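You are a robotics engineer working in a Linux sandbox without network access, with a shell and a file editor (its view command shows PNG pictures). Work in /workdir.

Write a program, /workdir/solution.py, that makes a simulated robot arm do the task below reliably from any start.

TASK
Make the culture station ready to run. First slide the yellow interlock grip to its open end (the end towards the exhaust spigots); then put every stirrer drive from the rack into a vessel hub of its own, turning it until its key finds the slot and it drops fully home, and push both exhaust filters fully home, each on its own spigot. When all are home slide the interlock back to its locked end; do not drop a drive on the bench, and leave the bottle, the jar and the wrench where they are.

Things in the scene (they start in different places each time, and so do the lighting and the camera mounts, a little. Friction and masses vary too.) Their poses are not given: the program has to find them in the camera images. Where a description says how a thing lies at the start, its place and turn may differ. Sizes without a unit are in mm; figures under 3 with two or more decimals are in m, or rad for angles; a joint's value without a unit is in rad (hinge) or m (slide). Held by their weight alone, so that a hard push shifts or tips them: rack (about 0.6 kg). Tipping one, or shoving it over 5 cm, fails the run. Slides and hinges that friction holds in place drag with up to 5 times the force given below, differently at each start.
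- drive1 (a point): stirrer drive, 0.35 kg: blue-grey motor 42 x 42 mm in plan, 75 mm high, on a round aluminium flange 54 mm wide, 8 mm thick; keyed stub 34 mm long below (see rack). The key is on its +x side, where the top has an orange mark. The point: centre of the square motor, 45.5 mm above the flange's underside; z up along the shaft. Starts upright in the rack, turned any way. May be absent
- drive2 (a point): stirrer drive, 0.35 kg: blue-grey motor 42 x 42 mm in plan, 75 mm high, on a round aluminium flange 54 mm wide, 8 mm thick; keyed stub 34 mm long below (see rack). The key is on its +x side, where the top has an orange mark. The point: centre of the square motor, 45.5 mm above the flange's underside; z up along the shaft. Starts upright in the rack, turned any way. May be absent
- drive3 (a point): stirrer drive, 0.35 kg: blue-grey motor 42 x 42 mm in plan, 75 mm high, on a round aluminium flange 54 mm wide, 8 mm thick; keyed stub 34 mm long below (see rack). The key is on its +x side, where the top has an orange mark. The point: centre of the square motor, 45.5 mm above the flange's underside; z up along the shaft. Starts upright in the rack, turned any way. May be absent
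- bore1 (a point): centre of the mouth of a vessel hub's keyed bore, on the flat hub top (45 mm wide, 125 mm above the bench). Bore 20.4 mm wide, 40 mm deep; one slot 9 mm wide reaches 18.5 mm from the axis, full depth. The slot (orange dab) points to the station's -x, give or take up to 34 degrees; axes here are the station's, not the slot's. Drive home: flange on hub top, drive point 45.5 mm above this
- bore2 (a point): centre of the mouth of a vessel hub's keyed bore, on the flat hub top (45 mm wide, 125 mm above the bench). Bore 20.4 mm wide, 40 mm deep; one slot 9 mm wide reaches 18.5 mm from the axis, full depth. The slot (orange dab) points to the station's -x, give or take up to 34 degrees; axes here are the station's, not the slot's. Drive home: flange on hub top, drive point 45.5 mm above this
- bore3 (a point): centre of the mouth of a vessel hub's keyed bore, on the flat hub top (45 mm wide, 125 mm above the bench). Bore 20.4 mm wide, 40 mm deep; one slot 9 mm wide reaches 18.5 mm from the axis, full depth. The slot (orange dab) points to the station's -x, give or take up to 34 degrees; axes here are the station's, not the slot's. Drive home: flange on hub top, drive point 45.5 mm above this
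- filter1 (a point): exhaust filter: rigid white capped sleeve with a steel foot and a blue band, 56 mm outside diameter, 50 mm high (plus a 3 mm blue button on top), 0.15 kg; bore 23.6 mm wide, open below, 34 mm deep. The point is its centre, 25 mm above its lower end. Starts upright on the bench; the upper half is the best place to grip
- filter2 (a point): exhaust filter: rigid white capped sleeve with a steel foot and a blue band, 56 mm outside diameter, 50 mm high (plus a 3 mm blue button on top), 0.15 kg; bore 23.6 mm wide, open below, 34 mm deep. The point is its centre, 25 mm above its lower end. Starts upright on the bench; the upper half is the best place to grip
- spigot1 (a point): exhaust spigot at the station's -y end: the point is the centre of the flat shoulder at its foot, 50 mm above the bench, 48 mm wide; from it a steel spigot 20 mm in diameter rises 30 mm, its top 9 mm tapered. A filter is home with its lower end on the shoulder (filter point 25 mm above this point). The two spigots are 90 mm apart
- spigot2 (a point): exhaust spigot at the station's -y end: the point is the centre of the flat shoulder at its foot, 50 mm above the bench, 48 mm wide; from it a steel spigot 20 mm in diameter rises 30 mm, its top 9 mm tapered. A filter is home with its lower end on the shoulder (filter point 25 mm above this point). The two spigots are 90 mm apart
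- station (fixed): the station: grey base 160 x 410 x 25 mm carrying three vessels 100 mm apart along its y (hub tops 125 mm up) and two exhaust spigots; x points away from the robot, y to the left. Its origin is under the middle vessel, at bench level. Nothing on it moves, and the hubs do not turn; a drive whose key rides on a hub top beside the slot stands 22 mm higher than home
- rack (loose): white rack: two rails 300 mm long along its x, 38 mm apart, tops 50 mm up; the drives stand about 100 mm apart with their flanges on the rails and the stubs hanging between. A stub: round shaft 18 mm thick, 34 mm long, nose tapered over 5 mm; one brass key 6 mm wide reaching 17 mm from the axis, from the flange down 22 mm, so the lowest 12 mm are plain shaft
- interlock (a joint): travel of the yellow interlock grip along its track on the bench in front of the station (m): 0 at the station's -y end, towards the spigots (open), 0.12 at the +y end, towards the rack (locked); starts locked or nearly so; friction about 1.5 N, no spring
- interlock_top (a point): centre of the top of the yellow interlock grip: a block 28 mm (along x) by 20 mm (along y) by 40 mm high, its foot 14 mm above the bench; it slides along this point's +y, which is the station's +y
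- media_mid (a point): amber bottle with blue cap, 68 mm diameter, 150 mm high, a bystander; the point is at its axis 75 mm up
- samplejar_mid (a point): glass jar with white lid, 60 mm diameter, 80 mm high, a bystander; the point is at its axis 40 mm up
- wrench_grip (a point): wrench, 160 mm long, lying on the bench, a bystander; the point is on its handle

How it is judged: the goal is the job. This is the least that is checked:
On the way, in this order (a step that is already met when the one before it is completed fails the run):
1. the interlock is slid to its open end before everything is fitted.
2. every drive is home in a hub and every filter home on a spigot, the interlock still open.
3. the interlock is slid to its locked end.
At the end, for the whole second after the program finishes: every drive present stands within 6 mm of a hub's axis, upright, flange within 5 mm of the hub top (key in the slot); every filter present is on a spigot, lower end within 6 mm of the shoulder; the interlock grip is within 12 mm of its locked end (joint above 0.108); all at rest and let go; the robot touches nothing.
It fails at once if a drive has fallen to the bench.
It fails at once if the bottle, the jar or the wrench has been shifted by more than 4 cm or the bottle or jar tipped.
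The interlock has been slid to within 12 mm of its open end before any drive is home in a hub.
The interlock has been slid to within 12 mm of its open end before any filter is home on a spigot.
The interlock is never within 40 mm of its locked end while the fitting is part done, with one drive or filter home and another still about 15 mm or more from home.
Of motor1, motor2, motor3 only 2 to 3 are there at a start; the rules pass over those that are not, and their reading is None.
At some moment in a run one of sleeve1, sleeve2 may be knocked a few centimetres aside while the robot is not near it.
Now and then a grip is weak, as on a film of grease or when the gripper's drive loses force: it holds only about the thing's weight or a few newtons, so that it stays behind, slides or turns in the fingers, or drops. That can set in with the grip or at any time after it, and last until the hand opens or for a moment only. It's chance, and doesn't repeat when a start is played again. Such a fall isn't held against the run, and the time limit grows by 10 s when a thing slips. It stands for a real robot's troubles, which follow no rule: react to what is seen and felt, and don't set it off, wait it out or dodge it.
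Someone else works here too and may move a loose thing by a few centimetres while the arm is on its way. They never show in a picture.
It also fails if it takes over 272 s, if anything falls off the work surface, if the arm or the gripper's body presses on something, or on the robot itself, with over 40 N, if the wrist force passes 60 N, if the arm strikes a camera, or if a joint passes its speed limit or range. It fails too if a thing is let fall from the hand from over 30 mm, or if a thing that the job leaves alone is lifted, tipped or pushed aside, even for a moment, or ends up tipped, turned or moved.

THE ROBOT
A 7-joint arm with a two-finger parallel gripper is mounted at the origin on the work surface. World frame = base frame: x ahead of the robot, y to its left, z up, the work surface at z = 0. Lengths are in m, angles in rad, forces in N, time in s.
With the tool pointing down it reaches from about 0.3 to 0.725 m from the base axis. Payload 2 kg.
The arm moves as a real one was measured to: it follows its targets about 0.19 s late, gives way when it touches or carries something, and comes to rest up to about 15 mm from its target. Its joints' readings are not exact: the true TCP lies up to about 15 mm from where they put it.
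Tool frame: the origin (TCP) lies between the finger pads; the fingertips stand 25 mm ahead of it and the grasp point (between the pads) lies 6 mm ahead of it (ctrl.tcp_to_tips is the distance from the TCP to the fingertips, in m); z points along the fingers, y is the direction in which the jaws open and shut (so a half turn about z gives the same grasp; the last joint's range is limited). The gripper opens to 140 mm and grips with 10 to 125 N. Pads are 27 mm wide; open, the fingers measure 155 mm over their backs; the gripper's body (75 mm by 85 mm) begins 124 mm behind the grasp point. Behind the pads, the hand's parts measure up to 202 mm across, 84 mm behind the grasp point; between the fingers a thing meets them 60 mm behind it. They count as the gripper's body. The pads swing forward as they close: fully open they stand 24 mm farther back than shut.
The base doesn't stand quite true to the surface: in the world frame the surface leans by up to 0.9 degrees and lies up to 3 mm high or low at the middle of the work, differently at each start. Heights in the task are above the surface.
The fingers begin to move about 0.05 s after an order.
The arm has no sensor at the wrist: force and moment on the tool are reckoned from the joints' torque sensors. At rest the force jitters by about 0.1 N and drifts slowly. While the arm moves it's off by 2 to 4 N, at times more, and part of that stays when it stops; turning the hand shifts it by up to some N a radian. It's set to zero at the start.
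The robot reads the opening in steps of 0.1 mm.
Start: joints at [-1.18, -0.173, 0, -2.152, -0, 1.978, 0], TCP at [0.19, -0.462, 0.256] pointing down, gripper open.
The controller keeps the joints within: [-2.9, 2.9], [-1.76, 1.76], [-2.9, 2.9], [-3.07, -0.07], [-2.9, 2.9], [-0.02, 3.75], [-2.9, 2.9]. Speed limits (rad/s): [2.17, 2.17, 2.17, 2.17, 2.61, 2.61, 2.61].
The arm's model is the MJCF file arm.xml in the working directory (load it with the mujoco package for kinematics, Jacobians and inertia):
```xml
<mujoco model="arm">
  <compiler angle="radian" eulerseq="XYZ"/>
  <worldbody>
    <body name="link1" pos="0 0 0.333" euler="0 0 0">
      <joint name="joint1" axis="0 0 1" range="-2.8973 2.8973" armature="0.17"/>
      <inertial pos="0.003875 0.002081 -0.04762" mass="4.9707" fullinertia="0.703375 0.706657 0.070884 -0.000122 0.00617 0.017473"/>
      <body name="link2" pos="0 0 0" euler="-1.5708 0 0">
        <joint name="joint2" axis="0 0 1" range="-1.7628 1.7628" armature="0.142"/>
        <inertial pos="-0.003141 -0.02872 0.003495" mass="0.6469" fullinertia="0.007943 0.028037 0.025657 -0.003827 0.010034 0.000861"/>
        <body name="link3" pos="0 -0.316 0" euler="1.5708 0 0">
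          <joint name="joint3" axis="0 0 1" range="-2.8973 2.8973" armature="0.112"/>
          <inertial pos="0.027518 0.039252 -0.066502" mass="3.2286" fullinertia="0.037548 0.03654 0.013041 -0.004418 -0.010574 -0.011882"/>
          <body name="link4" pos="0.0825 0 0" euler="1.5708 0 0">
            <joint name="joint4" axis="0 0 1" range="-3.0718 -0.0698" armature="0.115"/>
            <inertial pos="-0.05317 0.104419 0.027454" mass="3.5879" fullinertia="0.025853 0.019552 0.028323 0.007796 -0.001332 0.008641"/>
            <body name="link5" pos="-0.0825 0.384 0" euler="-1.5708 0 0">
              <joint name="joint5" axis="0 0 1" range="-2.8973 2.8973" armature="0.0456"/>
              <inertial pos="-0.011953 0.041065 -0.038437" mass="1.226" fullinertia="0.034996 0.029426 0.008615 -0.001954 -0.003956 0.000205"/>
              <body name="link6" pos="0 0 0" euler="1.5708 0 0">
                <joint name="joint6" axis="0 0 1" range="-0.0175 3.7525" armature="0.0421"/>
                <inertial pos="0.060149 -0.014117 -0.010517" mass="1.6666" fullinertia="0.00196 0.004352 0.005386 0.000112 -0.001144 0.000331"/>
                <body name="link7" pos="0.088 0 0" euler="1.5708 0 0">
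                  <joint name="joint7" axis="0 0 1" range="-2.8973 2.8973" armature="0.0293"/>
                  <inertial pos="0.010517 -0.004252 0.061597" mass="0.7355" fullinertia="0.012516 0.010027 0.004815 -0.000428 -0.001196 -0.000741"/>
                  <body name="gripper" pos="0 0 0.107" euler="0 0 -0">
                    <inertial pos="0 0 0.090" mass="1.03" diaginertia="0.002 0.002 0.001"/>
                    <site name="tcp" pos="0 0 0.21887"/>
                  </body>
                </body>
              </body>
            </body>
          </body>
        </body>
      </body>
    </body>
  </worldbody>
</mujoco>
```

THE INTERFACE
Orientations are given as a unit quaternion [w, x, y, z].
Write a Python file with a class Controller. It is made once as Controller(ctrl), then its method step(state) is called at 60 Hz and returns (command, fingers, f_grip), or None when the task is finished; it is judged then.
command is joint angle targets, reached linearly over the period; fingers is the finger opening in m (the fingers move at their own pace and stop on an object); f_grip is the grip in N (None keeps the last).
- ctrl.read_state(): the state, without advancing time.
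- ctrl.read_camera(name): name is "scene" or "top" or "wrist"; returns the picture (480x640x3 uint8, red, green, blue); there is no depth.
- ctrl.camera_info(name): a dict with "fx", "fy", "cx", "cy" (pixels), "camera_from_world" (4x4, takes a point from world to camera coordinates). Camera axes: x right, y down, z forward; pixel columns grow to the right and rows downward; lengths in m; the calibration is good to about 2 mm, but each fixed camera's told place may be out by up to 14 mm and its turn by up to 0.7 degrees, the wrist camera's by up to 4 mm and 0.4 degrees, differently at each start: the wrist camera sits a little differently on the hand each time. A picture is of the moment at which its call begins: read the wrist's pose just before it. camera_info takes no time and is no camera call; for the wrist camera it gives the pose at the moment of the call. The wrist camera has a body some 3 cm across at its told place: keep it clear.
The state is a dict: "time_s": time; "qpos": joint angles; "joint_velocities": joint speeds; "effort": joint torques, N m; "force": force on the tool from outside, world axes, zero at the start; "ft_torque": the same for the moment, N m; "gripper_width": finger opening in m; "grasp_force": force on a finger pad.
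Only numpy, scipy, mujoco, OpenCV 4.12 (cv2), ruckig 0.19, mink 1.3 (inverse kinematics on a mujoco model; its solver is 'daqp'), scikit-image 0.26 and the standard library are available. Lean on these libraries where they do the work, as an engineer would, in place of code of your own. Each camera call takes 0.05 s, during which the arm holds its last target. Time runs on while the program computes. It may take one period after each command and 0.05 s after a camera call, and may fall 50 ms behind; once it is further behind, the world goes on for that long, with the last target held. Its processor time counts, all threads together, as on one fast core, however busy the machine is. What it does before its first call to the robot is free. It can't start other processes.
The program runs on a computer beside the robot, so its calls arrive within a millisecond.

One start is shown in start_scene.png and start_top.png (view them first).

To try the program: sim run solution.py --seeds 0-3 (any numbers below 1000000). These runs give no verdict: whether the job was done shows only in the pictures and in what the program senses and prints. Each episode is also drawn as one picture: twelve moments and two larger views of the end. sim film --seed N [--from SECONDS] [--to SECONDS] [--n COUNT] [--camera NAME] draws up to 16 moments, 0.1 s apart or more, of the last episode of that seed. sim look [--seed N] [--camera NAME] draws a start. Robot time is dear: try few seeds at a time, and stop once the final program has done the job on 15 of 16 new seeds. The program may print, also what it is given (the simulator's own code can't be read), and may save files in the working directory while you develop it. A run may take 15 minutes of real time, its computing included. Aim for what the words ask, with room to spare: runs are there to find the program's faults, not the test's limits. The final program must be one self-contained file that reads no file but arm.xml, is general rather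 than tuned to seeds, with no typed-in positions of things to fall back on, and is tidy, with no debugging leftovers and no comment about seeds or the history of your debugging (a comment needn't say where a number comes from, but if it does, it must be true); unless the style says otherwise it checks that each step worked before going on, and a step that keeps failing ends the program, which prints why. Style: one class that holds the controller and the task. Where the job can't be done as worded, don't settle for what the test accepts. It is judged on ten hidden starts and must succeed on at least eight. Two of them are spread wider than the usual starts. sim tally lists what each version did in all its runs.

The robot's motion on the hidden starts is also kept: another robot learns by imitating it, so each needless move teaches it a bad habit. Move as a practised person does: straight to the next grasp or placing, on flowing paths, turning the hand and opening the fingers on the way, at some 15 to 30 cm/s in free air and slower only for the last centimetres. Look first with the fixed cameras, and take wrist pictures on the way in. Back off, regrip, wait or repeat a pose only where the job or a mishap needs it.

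View /workdir/start_scene.png

View /workdir/start_top.png

```bash
cd /workdir; ls -la; sim --help; sim run --help; sim look --help; sim film --help; nproc; free -g; python -V
```

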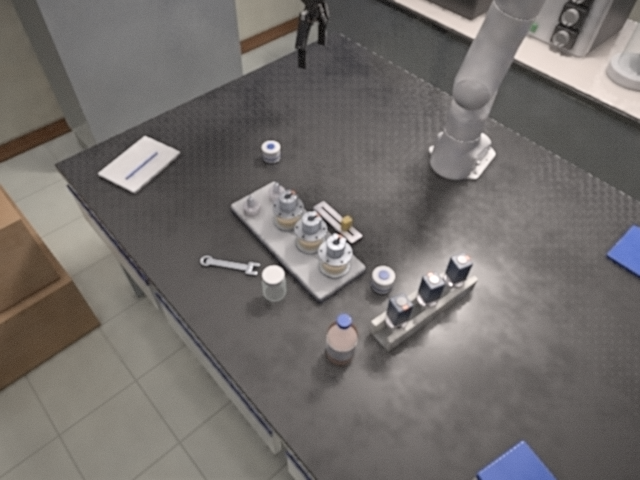

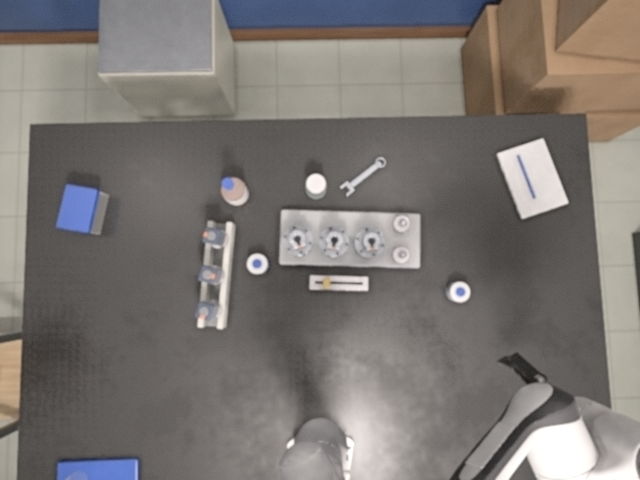

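```text
total 764
drwxr-xr-x  3 agent agent   4096 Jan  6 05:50 .
drwxr-xr-x 23 root  root    4096 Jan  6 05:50 ..
-rw-r--r--  1 agent agent   2534 Jan  1  1970 arm.xml
drwxr-xr-x  2 agent agent   4096 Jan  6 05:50 pics
-rw-r--r--  1 agent agent 403075 Jan  1  1970 start_scene.png
-rw-r--r--  1 agent agent 358535 Jan  1  1970 start_top.png
usage: sim [-h] {run,look,film,tally} ...

positional arguments:
  {run,look,film,tally}

options:
  -h, --help            show this help message and exit
usage: sim run [-h] [--seeds SEEDS] [--film] program

positional arguments:
  program

options:
  -h, --help     show this help message and exit
  --seeds SEEDS
  --film
usage: sim look [-h] [--seed SEED] [--camera CAMERA]

options:
  -h, --help       show this help message and exit
  --seed SEED
  --camera CAMERA
usage: sim film [-h] [--seed SEED] [--from START] [--to STOP] [--n N]
                [--camera CAMERA]

options:
  -h, --help       show this help message and exit
  --seed SEED
  --from START
  --to STOP
  --n N
  --camera CAMERA
4
               total        used        free      shared  buff/cache   available
Mem:               7           0           6           0           0           7
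Swap:              0           0           0
Python 3.13.15
```

```bash
cd /workdir; mkdir -p d; cat > p0.py <<'E'
import numpy as np, cv2, pickle, time
class Controller:
    def __init__(s, ctrl):
        s.c=ctrl
        st=ctrl.read_state(); print(st); print([a for a in dir(ctrl) if not a.startswith('_')], ctrl.tcp_to_tips)
        o={}
        for n in ['scene','top','wrist']:
            i=ctrl.camera_info(n); print(n,i); o[n]=(i,ctrl.read_camera(n))
        pickle.dump(o,open('d/start_%d.pkl'%(time.time()*1000),'wb'))
    def step(s,st): return None
E
time sim run p0.py --seeds 0; ls d pics; time sim look --seed 1; sim look --seed 1 --camera wrist; sim tally
```

```text
seed 0: ran (1.45 s)
  peaks (forces smoothed over 0.04 s; joint_speed as a share of its limit): {'wrist_N': 0.05, 'joint_speed': 0.0}
  printed:
    {'time_s': 0.0, 'qpos': array([-1.18000815e+00, -1.73802669e-01,  6.94306020e-05, -2.15156688e+00,
           -1.15423540e-07,  1.97855744e+00,  2.68335140e-05]), 'joint_velocities': array([-0.00261109, -0.00083349, -0.00205489,  0.00051428,  0.00129748,
            0.0034016 ,  0.00016321]), 'effort': array([ -0.14431532, -25.27162437,  -0.257322  ,  23.85505608,
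             0.65549751,   2.55236039,   0.05029343]), 'force': array([0., 0., 0.]), 'ft_torque': array([-0.00168062, -0.00108709, -0.00252793]), 'grasp_force': 0.0, 'gripper_width': 0.140014}
    ['MotionError', 'camera_info', 'read_camera', 'read_state', 'tcp_to_tips'] 0.025
    scene {'fx': 497.0053827126338, 'fy': 497.0053827126338, 'cx': 310.20133963395307, 'cy': 232.75441625828176, 'camera_from_world': array([[-0.73602898,  0.67666408,  0.01967389,  0.42056851],
           [ 0.52208316,  0.58590677, -0.61979225, -0.22454753],
           [-0.43091822, -0.44591365, -0.78451928,  1.61342071],
           [ 0.        ,  0.        ,  0.        ,  1.        ]])}
    top {'fx': 423.16592809618436, 'fy': 423.16592809618436, 'cx': 326.3287490204227, 'cy': 241.73713644676369, 'camera_from_world': array([[-0.01303174, -0.99989124, -0.00690554, -0.02476732],
           [-0.99522412,  0.01363847, -0.09665891,  0.59438492],
           [ 0.09674258,  0.00561293, -0.99529361,  1.18743921],
           [ 0.        ,  0.        ,  0.        ,  1.        ]])}
    wrist {'fx': 353.9825958652057, 'fy': 353.9825958652057, 'cx': 321.8369143243121, 'cy': 237.25767861816223, 'camera_from_world': array([[ 9.24409301e-01,  3.81401362e-01,  6.66683660e-04,
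            -2.07152645e-02],
           [ 3.72719963e-01, -9.03736116e-01,  2.10572699e-01,
            -5.16790909e-01],
           [ 8.09152202e-02, -1.94406875e-01, -9.77577973e-01,
             3.54132079e-01],
           [ 0.00000000e+00,  0.00000000e+00,  0.00000000e+00,
             1.00000000e+00]])}
1 run
d:
start_1799214925537.pkl

pics:
picture: /workdir/pics/look_1.png
picture: /workdir/pics/look_2.png
version 1, p0.py: 1 runs, on seeds 0; peak wrist force 0 N, highest fall 0 mm, largest shift of a thing to be left alone 0 mm
The program as it stands hasn't run.

real	0m9.492s
user	0m0.057s
sys	0m0.020s

real	0m5.083s
user	0m0.050s
sys	0m0.003s
```

View /workdir/pics/look_1.png

View /workdir/pics/look_2.png

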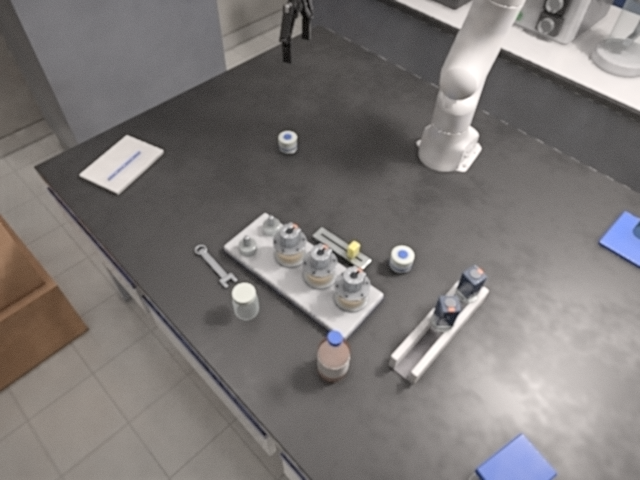

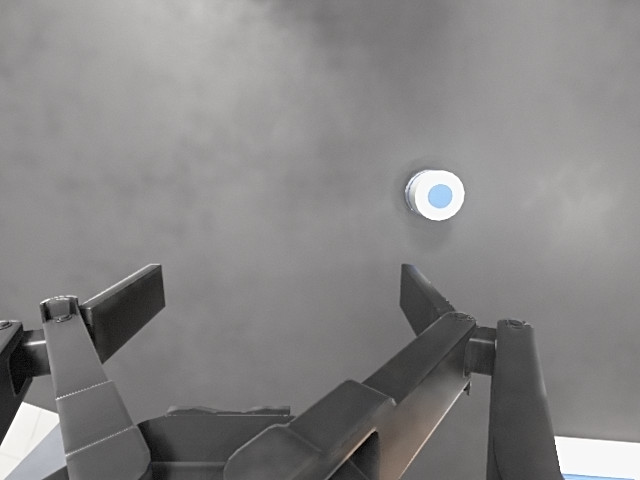

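```bash
cd /workdir; rm d/*; cat > p0.py <<'E'
import numpy as np, cv2, pickle, time
class Controller:
    def __init__(s, ctrl):
        o={'st':ctrl.read_state()}
        for n in ['scene','top','wrist']:
            i=ctrl.camera_info(n); o[n]=(i,ctrl.read_camera(n))
        f='d/start_%d.pkl'%(o['top'][0]['cx']*1e4); print(f)
        pickle.dump(o,open(f,'wb'))
    def step(s,st): return None
E
time sim run p0.py --seeds 0-11 | grep -E "^seed|start_" | paste - - | while read a b c d e f; do mv $f d/s${b%:}.pkl; done; ls d
cat > v.py <<'E'
import pickle,cv2,numpy as np,mujoco
np.set_printoptions(precision=4,suppress=True)
m=mujoco.MjModel.from_xml_path('arm.xml');d=mujoco.MjData(m)
T=[];S=[]
for i in range(12):
    o=pickle.load(open(f'd/s{i}.pkl','rb'))
    T.append(cv2.resize(o['top'][1][110:380,150:530],None,fx=1.6,fy=1.6,interpolation=cv2.INTER_CUBIC));S.append(o['scene'][1])
    d.qpos[:]=o['st']['qpos'];mujoco.mj_forward(m,d)
    X=np.eye(4);X[:3,:3]=d.site_xmat[0].reshape(3,3);X[:3,3]=d.site_xpos[0]
    C=np.linalg.inv(X)@np.linalg.inv(o['wrist'][0]['camera_from_world'])
    if i<2: print(X,C)
    print(i,C[:3,3],C[:3,2],[ (round(o[n][0]['fx']),np.linalg.inv(o[n][0]['camera_from_world'])[:3,3]) for n in ['top','scene','wrist']])
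g=lambda L,n:np.vstack([np.hstack(L[i:i+n]) for i in range(0,len(L),n)])[...,::-1]
cv2.imwrite('pics/a.png',g(T,3));cv2.imwrite('pics/b.png',g(S,3))
E
python v.py
```

View /workdir/pics/a.png

View /workdir/pics/b.png

```text
s0.pkl
[[ 0.3809 -0.9246  0.0003  0.1905]
 [-0.9246 -0.3809 -0.0007 -0.4625]
 [ 0.0008 -0.     -1.      0.2565]
 [ 0.      0.      0.      1.    ]] [[-0.0004  0.9777  0.2098 -0.0694]
 [-1.     -0.0003 -0.0007 -0.0206]
 [-0.0007 -0.2098  0.9777 -0.1986]
 [ 0.      0.      0.      1.    ]]
0 [-0.0694 -0.0206 -0.1986] [ 0.2098 -0.0007  0.9777] [(423, array([ 0.5031, -0.0399,  1.2654])), (497, array([1.1359, 0.5817, 1.0921])), (354, array([ 0.1831, -0.3903,  0.455 ]))]
mv: cannot stat 'd/start_3263287.pkl': No such file or directory
mv: cannot stat 'd/start_3263287.pkl': No such file or directory
mv: cannot stat 'd/start_3263287.pkl': No such file or directory
mv: cannot stat 'd/start_3263287.pkl': No such file or directory
mv: cannot stat 'd/start_3263287.pkl': No such file or directory
mv: cannot stat 'd/start_3263287.pkl': No such file or directory
mv: cannot stat 'd/start_3263287.pkl': No such file or directory
mv: cannot stat 'd/start_3263287.pkl': No such file or directory
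mv: cannot stat 'd/start_3263287.pkl': No such file or directory
mv: cannot stat 'd/start_3263287.pkl': No such file or directory
mv: cannot stat 'd/start_3263287.pkl': No such file or directory

real	0m27.627s
user	0m0.074s
sys	0m0.053s
Traceback (most recent call last):
  File "/workdir/v.py", line 6, in <module>
    o=pickle.load(open(f'd/s{i}.pkl','rb'))
                  ~~~~^^^^^^^^^^^^^^^^^^^^
FileNotFoundError: [Errno 2] No such file or directory: 'd/s1.pkl'
```

```text
The path /workdir/pics/a.png does not exist. Please provide a valid path.
```

```text
The path /workdir/pics/b.png does not exist. Please provide a valid path.
```

```bash
cd /workdir; rm d/*; sed -i "s/(o\['top'\]\[0\]\['cx'\]\*1e4)/(int(o['top'][1].sum()))/" p0.py
sim run p0.py --seeds 0-11 | grep -E "^seed|start_" | paste - - | while read a b c d e f; do mv $f d/s${b%:}.pkl; done; ls d; python v.py
```

View /workdir/pics/a.png

View /workdir/pics/b.png

```text
s0.pkl
s1.pkl
s10.pkl
s11.pkl
s2.pkl
s3.pkl
s4.pkl
s5.pkl
s6.pkl
s7.pkl
s8.pkl
s9.pkl
[[ 0.381  -0.9246  0.0003  0.1906]
 [-0.9246 -0.381  -0.0007 -0.4624]
 [ 0.0008  0.     -1.      0.2565]
 [ 0.      0.      0.      1.    ]] [[-0.0005  0.9777  0.2098 -0.0694]
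 [-1.     -0.0003 -0.0008 -0.0206]
 [-0.0007 -0.2098  0.9777 -0.1986]
 [ 0.      0.      0.      1.    ]]
0 [-0.0694 -0.0206 -0.1986] [ 0.2098 -0.0008  0.9777] [(423, array([ 0.4763, -0.0395,  1.2391])), (497, array([1.122 , 0.5664, 1.1183])), (354, array([ 0.1831, -0.3903,  0.455 ]))]
[[ 0.3809 -0.9246  0.0003  0.1905]
 [-0.9246 -0.3809 -0.0007 -0.4625]
 [ 0.0008 -0.     -1.      0.2565]
 [ 0.      0.      0.      1.    ]] [[-0.0005  0.9777  0.2098 -0.0694]
 [-1.     -0.0003 -0.0007 -0.0206]
 [-0.0007 -0.2098  0.9777 -0.1986]
 [ 0.      0.      0.      1.    ]]
1 [-0.0694 -0.0206 -0.1986] [ 0.2098 -0.0007  0.9777] [(423, array([ 0.4642, -0.0146,  1.2526])), (497, array([1.1412, 0.5575, 1.0572])), (354, array([ 0.1831, -0.3903,  0.455 ]))]
2 [-0.0694 -0.0206 -0.1986] [ 0.2098 -0.0008  0.9778] [(423, array([ 0.4637, -0.0156,  1.2647])), (497, array([1.1356, 0.577 , 1.0958])), (354, array([ 0.1831, -0.3903,  0.455 ]))]
3 [-0.0694 -0.0206 -0.1986] [ 0.2098 -0.0007  0.9777] [(423, array([ 0.4604, -0.0242,  1.2608])), (497, array([1.124, 0.57 , 1.099])), (354, array([ 0.1831, -0.3903,  0.455 ]))]
4 [-0.0694 -0.0206 -0.1986] [ 0.2098 -0.0007  0.9778] [(423, array([ 0.4624, -0.0265,  1.2552])), (497, array([1.1467, 0.6003, 1.0934])), (354, array([ 0.1831, -0.3903,  0.455 ]))]
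5 [-0.0694 -0.0206 -0.1986] [ 0.2098 -0.0007  0.9777] [(423, array([ 0.4631, -0.0224,  1.2404])), (497, array([1.1322, 0.5545, 1.0999])), (354, array([ 0.1831, -0.3903,  0.455 ]))]
6 [-0.0694 -0.0206 -0.1986] [ 0.2097 -0.0008  0.9778] [(423, array([ 0.4997, -0.0336,  1.2526])), (497, array([1.1371, 0.5738, 1.1003])), (354, array([ 0.1831, -0.3903,  0.455 ]))]
7 [-0.0694 -0.0206 -0.1986] [ 0.2098 -0.0007  0.9777] [(423, array([ 0.4347, -0.0443,  1.2376])), (497, array([1.1063, 0.5521, 1.079 ])), (354, array([ 0.1831, -0.3903,  0.455 ]))]
8 [-0.0694 -0.0206 -0.1986] [ 0.2097 -0.0007  0.9778] [(423, array([ 0.4911, -0.012 ,  1.254 ])), (497, array([1.1652, 0.5811, 1.062 ])), (354, array([ 0.1831, -0.3903,  0.455 ]))]
9 [-0.0694 -0.0206 -0.1986] [ 0.2097 -0.0008  0.9778] [(423, array([ 0.4809, -0.0077,  1.2601])), (497, array([1.1352, 0.5929, 1.0701])), (354, array([ 0.1831, -0.3903,  0.455 ]))]
10 [-0.0694 -0.0206 -0.1986] [ 0.2098 -0.0007  0.9777] [(423, array([ 0.5031, -0.0399,  1.2654])), (497, array([1.1359, 0.5817, 1.0921])), (354, array([ 0.1831, -0.3903,  0.455 ]))]
11 [-0.0694 -0.0206 -0.1986] [ 0.2098 -0.0007  0.9777] [(423, array([ 0.448 , -0.0203,  1.2617])), (497, array([1.1087, 0.5997, 1.0872])), (354, array([ 0.1831, -0.3903,  0.455 ]))]
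```

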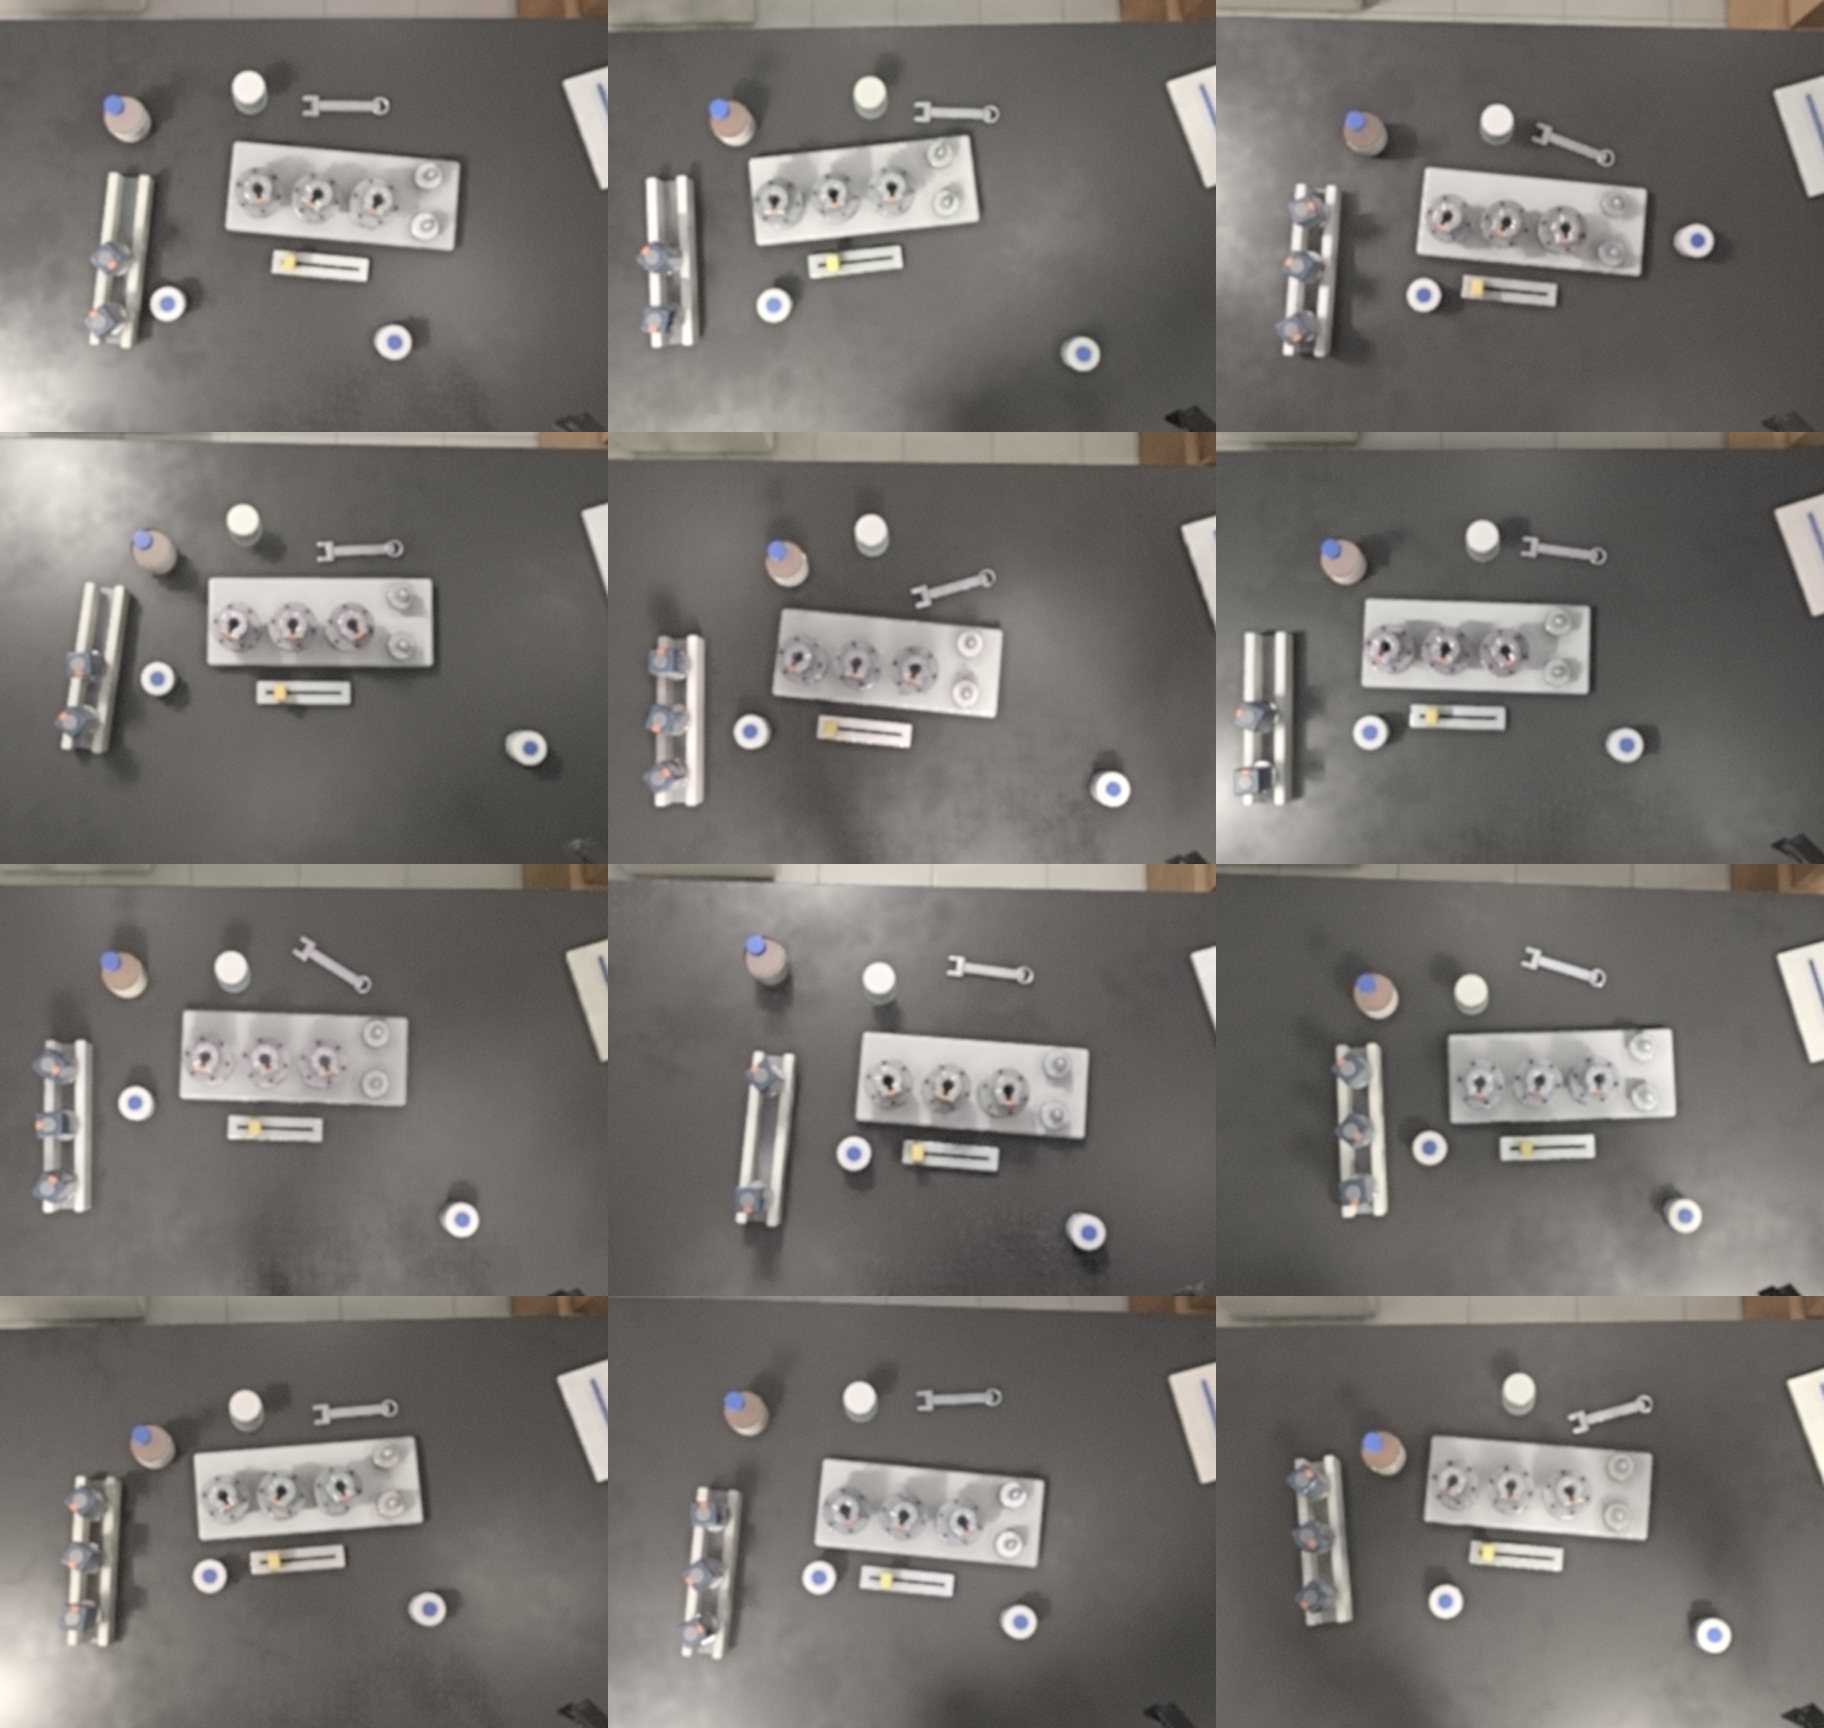

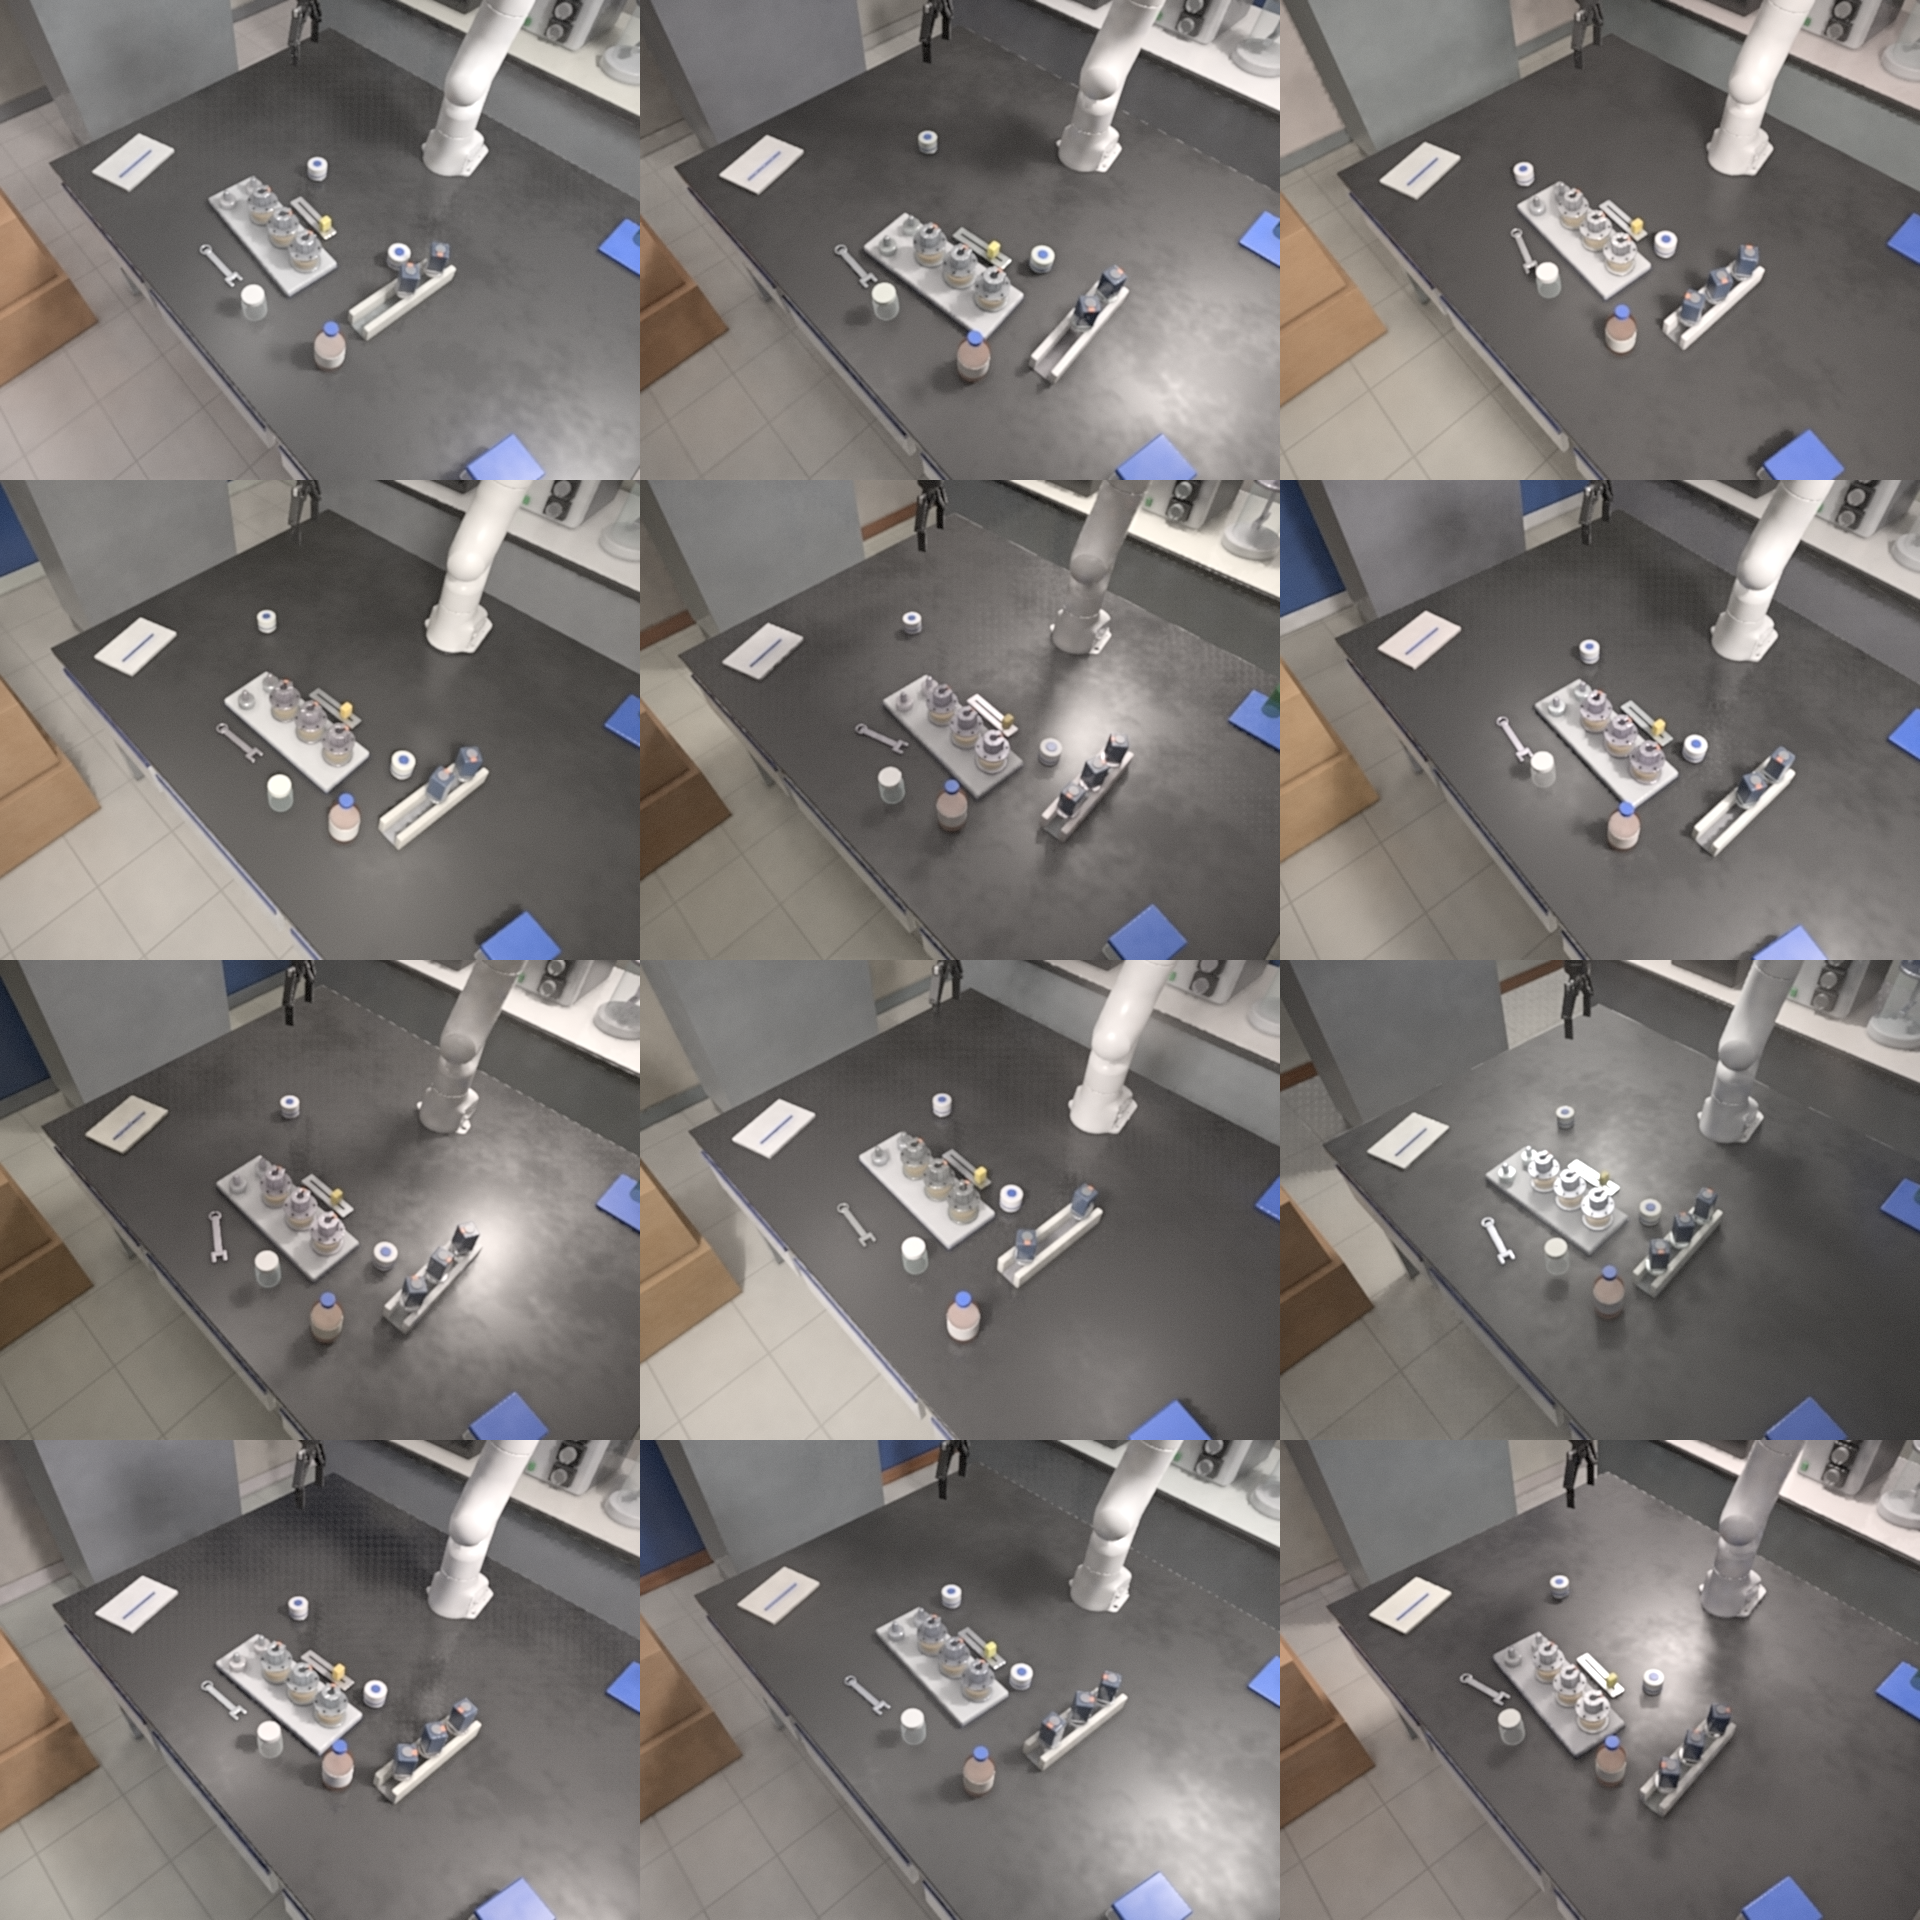

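```bash
cd /workdir; cat > v2.py <<'E'
import pickle,cv2,numpy as np
o=pickle.load(open('d/s2.pkl','rb'));i,im=o['top']
W=np.linalg.inv(i['camera_from_world'])
def bp(u,v,z):
    u=(u-1216)/1.6+150;v=v/1.6+110
    r=W[:3,:3]@[(u-i['cx'])/i['fx'],(v-i['cy'])/i['fy'],1];return np.round(W[:3,3]+r*(z-W[2,3])/r[2],3)
for n,a in dict(h1=(1447,217,.125),h2=(1506,222,.125),h3=(1566,228,.125),s1=(1617,203,.08),s2=(1613,252,.08),il=(1477,288,.054),d1=(1305,210,.133),d2=(1300,265,.133),d3=(1295,327,.133),f1=(1423,295,.053),f2=(1697,240,.053),c1=(1425,168,.025),c2=(1647,188,.025),c3=(1641,275,.025),c4=(1417,254,.025)).items(): print(n,bp(*a))
E
python v2.py
cat > p1.py <<'E'
import numpy as np, cv2, pickle, mujoco, mink
def Rz(y):
    c,s=np.cos(y),np.sin(y); return np.array([[c,s,0],[s,-c,0],[0,0,-1.]])
class Controller:
    def __init__(s, ctrl):
        s.c=ctrl; s.m=mujoco.MjModel.from_xml_path('arm.xml'); s.cfg=mink.Configuration(s.m)
        s.st=ctrl.read_state(); s.cfg.update(s.st['qpos'])
        s.ft=mink.FrameTask('tcp','site',1.,1.); s.pt=mink.PostureTask(s.m,np.array([0,0,.05,0,0,0,0])); s.pt.set_target(np.zeros(7))
        s.x=np.array([.1905,-.4625,.2565,-1.18]); s.w=.14; s.log=[]; s.pics=[]; s.g=s.run()
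    def ik(s,x):
        s.ft.set_target(mink.SE3.from_rotation_and_translation(mink.SO3.from_matrix(Rz(x[3])),x[:3]))
        for _ in range(2): s.cfg.integrate_inplace(mink.solve_ik(s.cfg,[s.ft,s.pt],1.,'daqp',1e-6),1.)
        return s.cfg.q.copy()
    def mv(s,x,T,wait=.8,pic=True):
        x=np.array(x);a=s.x.copy();n=int(T*60)
        for k in range(1,n+1):
            u=k/n;u=u**3*(10-15*u+6*u*u); s.x=a+(x-a)*u; yield s.ik(s.x)
        for k in range(int(wait*60)): yield s.ik(s.x)
        if pic:
            st=s.c.read_state();i=s.c.camera_info('wrist'); s.pics.append((st,i,s.c.read_camera('wrist')))
    def run(s):
        yield from s.mv([.42,-.25,.25,-.5],2)
        s.w=.08
        yield from s.mv([.56,-.26,.17,0],2)
        s.w=.05
        yield from s.mv([.56,-.16,.24,0],1.5)
        yield from s.mv([.56,-.06,.21,0],1.5)
        s.w=0
        yield from s.mv([.56,.04,.21,0],3)
        for d in [(.01,0,0),(0,0,0),(0,.01,0),(0,0,0),(0,0,.01),(0,0,0)]:
            yield from s.mv(np.array([.56,.04,.21,0])+np.r_[d,0]*2,.05,1.,False)
        s.w=.07
        yield from s.mv([.40,0,.20,0],1.5)
        yield from s.mv([.46,.3,.24,1],2)
        yield from s.mv([.46,.3,.19,-1],2.5)
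        yield from s.mv([.52,.0,.26,-1.57],2)
        yield from s.mv([.52,-.1,.26,1.57],3)
        yield from s.mv([.4,-.1,.36,0],1.5)
        pickle.dump((s.log,s.pics),open('d/ex1.pkl','wb'))
    def step(s,st):
        q=next(s.g,None)
        if q is None: return None
        s.log.append((st,q,s.w)); return q,s.w,40
E
time sim run p1.py --seeds 2
cat > v3.py <<'E'
import pickle,cv2,numpy as np
log,pics=pickle.load(open('d/ex1.pkl','rb'))
L=[p[2] for p in pics];L+=[L[0]*0]*(-len(L)%3)
g=lambda L,n:np.vstack([np.hstack(L[i:i+n]) for i in range(0,len(L),n)])[...,::-1]
cv2.imwrite('pics/a.png',g(L,3))
E
python v3.py; python -c "import matplotlib"
```

View /workdir/pics/a.png

```text
h1 [0.576 0.056 0.125]
h2 [ 0.569 -0.043  0.125]
h3 [ 0.561 -0.145  0.125]
s1 [ 0.61 -0.24  0.08]
s2 [ 0.523 -0.233  0.08 ]
il [0.457 0.005 0.054]
d1 [0.584 0.294 0.133]
d2 [0.492 0.298 0.133]
d3 [0.39  0.302 0.133]
f1 [0.444 0.101 0.053]
f2 [ 0.548 -0.389  0.053]
c1 [0.677 0.105 0.025]
c2 [ 0.646 -0.307  0.025]
c3 [ 0.485 -0.294  0.025]
c4 [0.518 0.116 0.025]
seed 2: ran (39.45 s)
  peaks (forces smoothed over 0.04 s; joint_speed as a share of its limit): {'wrist_N': 1.75, 'joint_speed': 0.78}; upsets: ['sleeve1 was moved 19 mm at 21.5 s']
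seed 2 drawn, picture: /workdir/pics/film_26_2.png
1 run

real	1m23.943s
user	0m0.060s
sys	0m0.000s
Traceback (most recent call last):
  File "<string>", line 1, in <module>
    import matplotlib
ModuleNotFoundError: No module named 'matplotlib'
```

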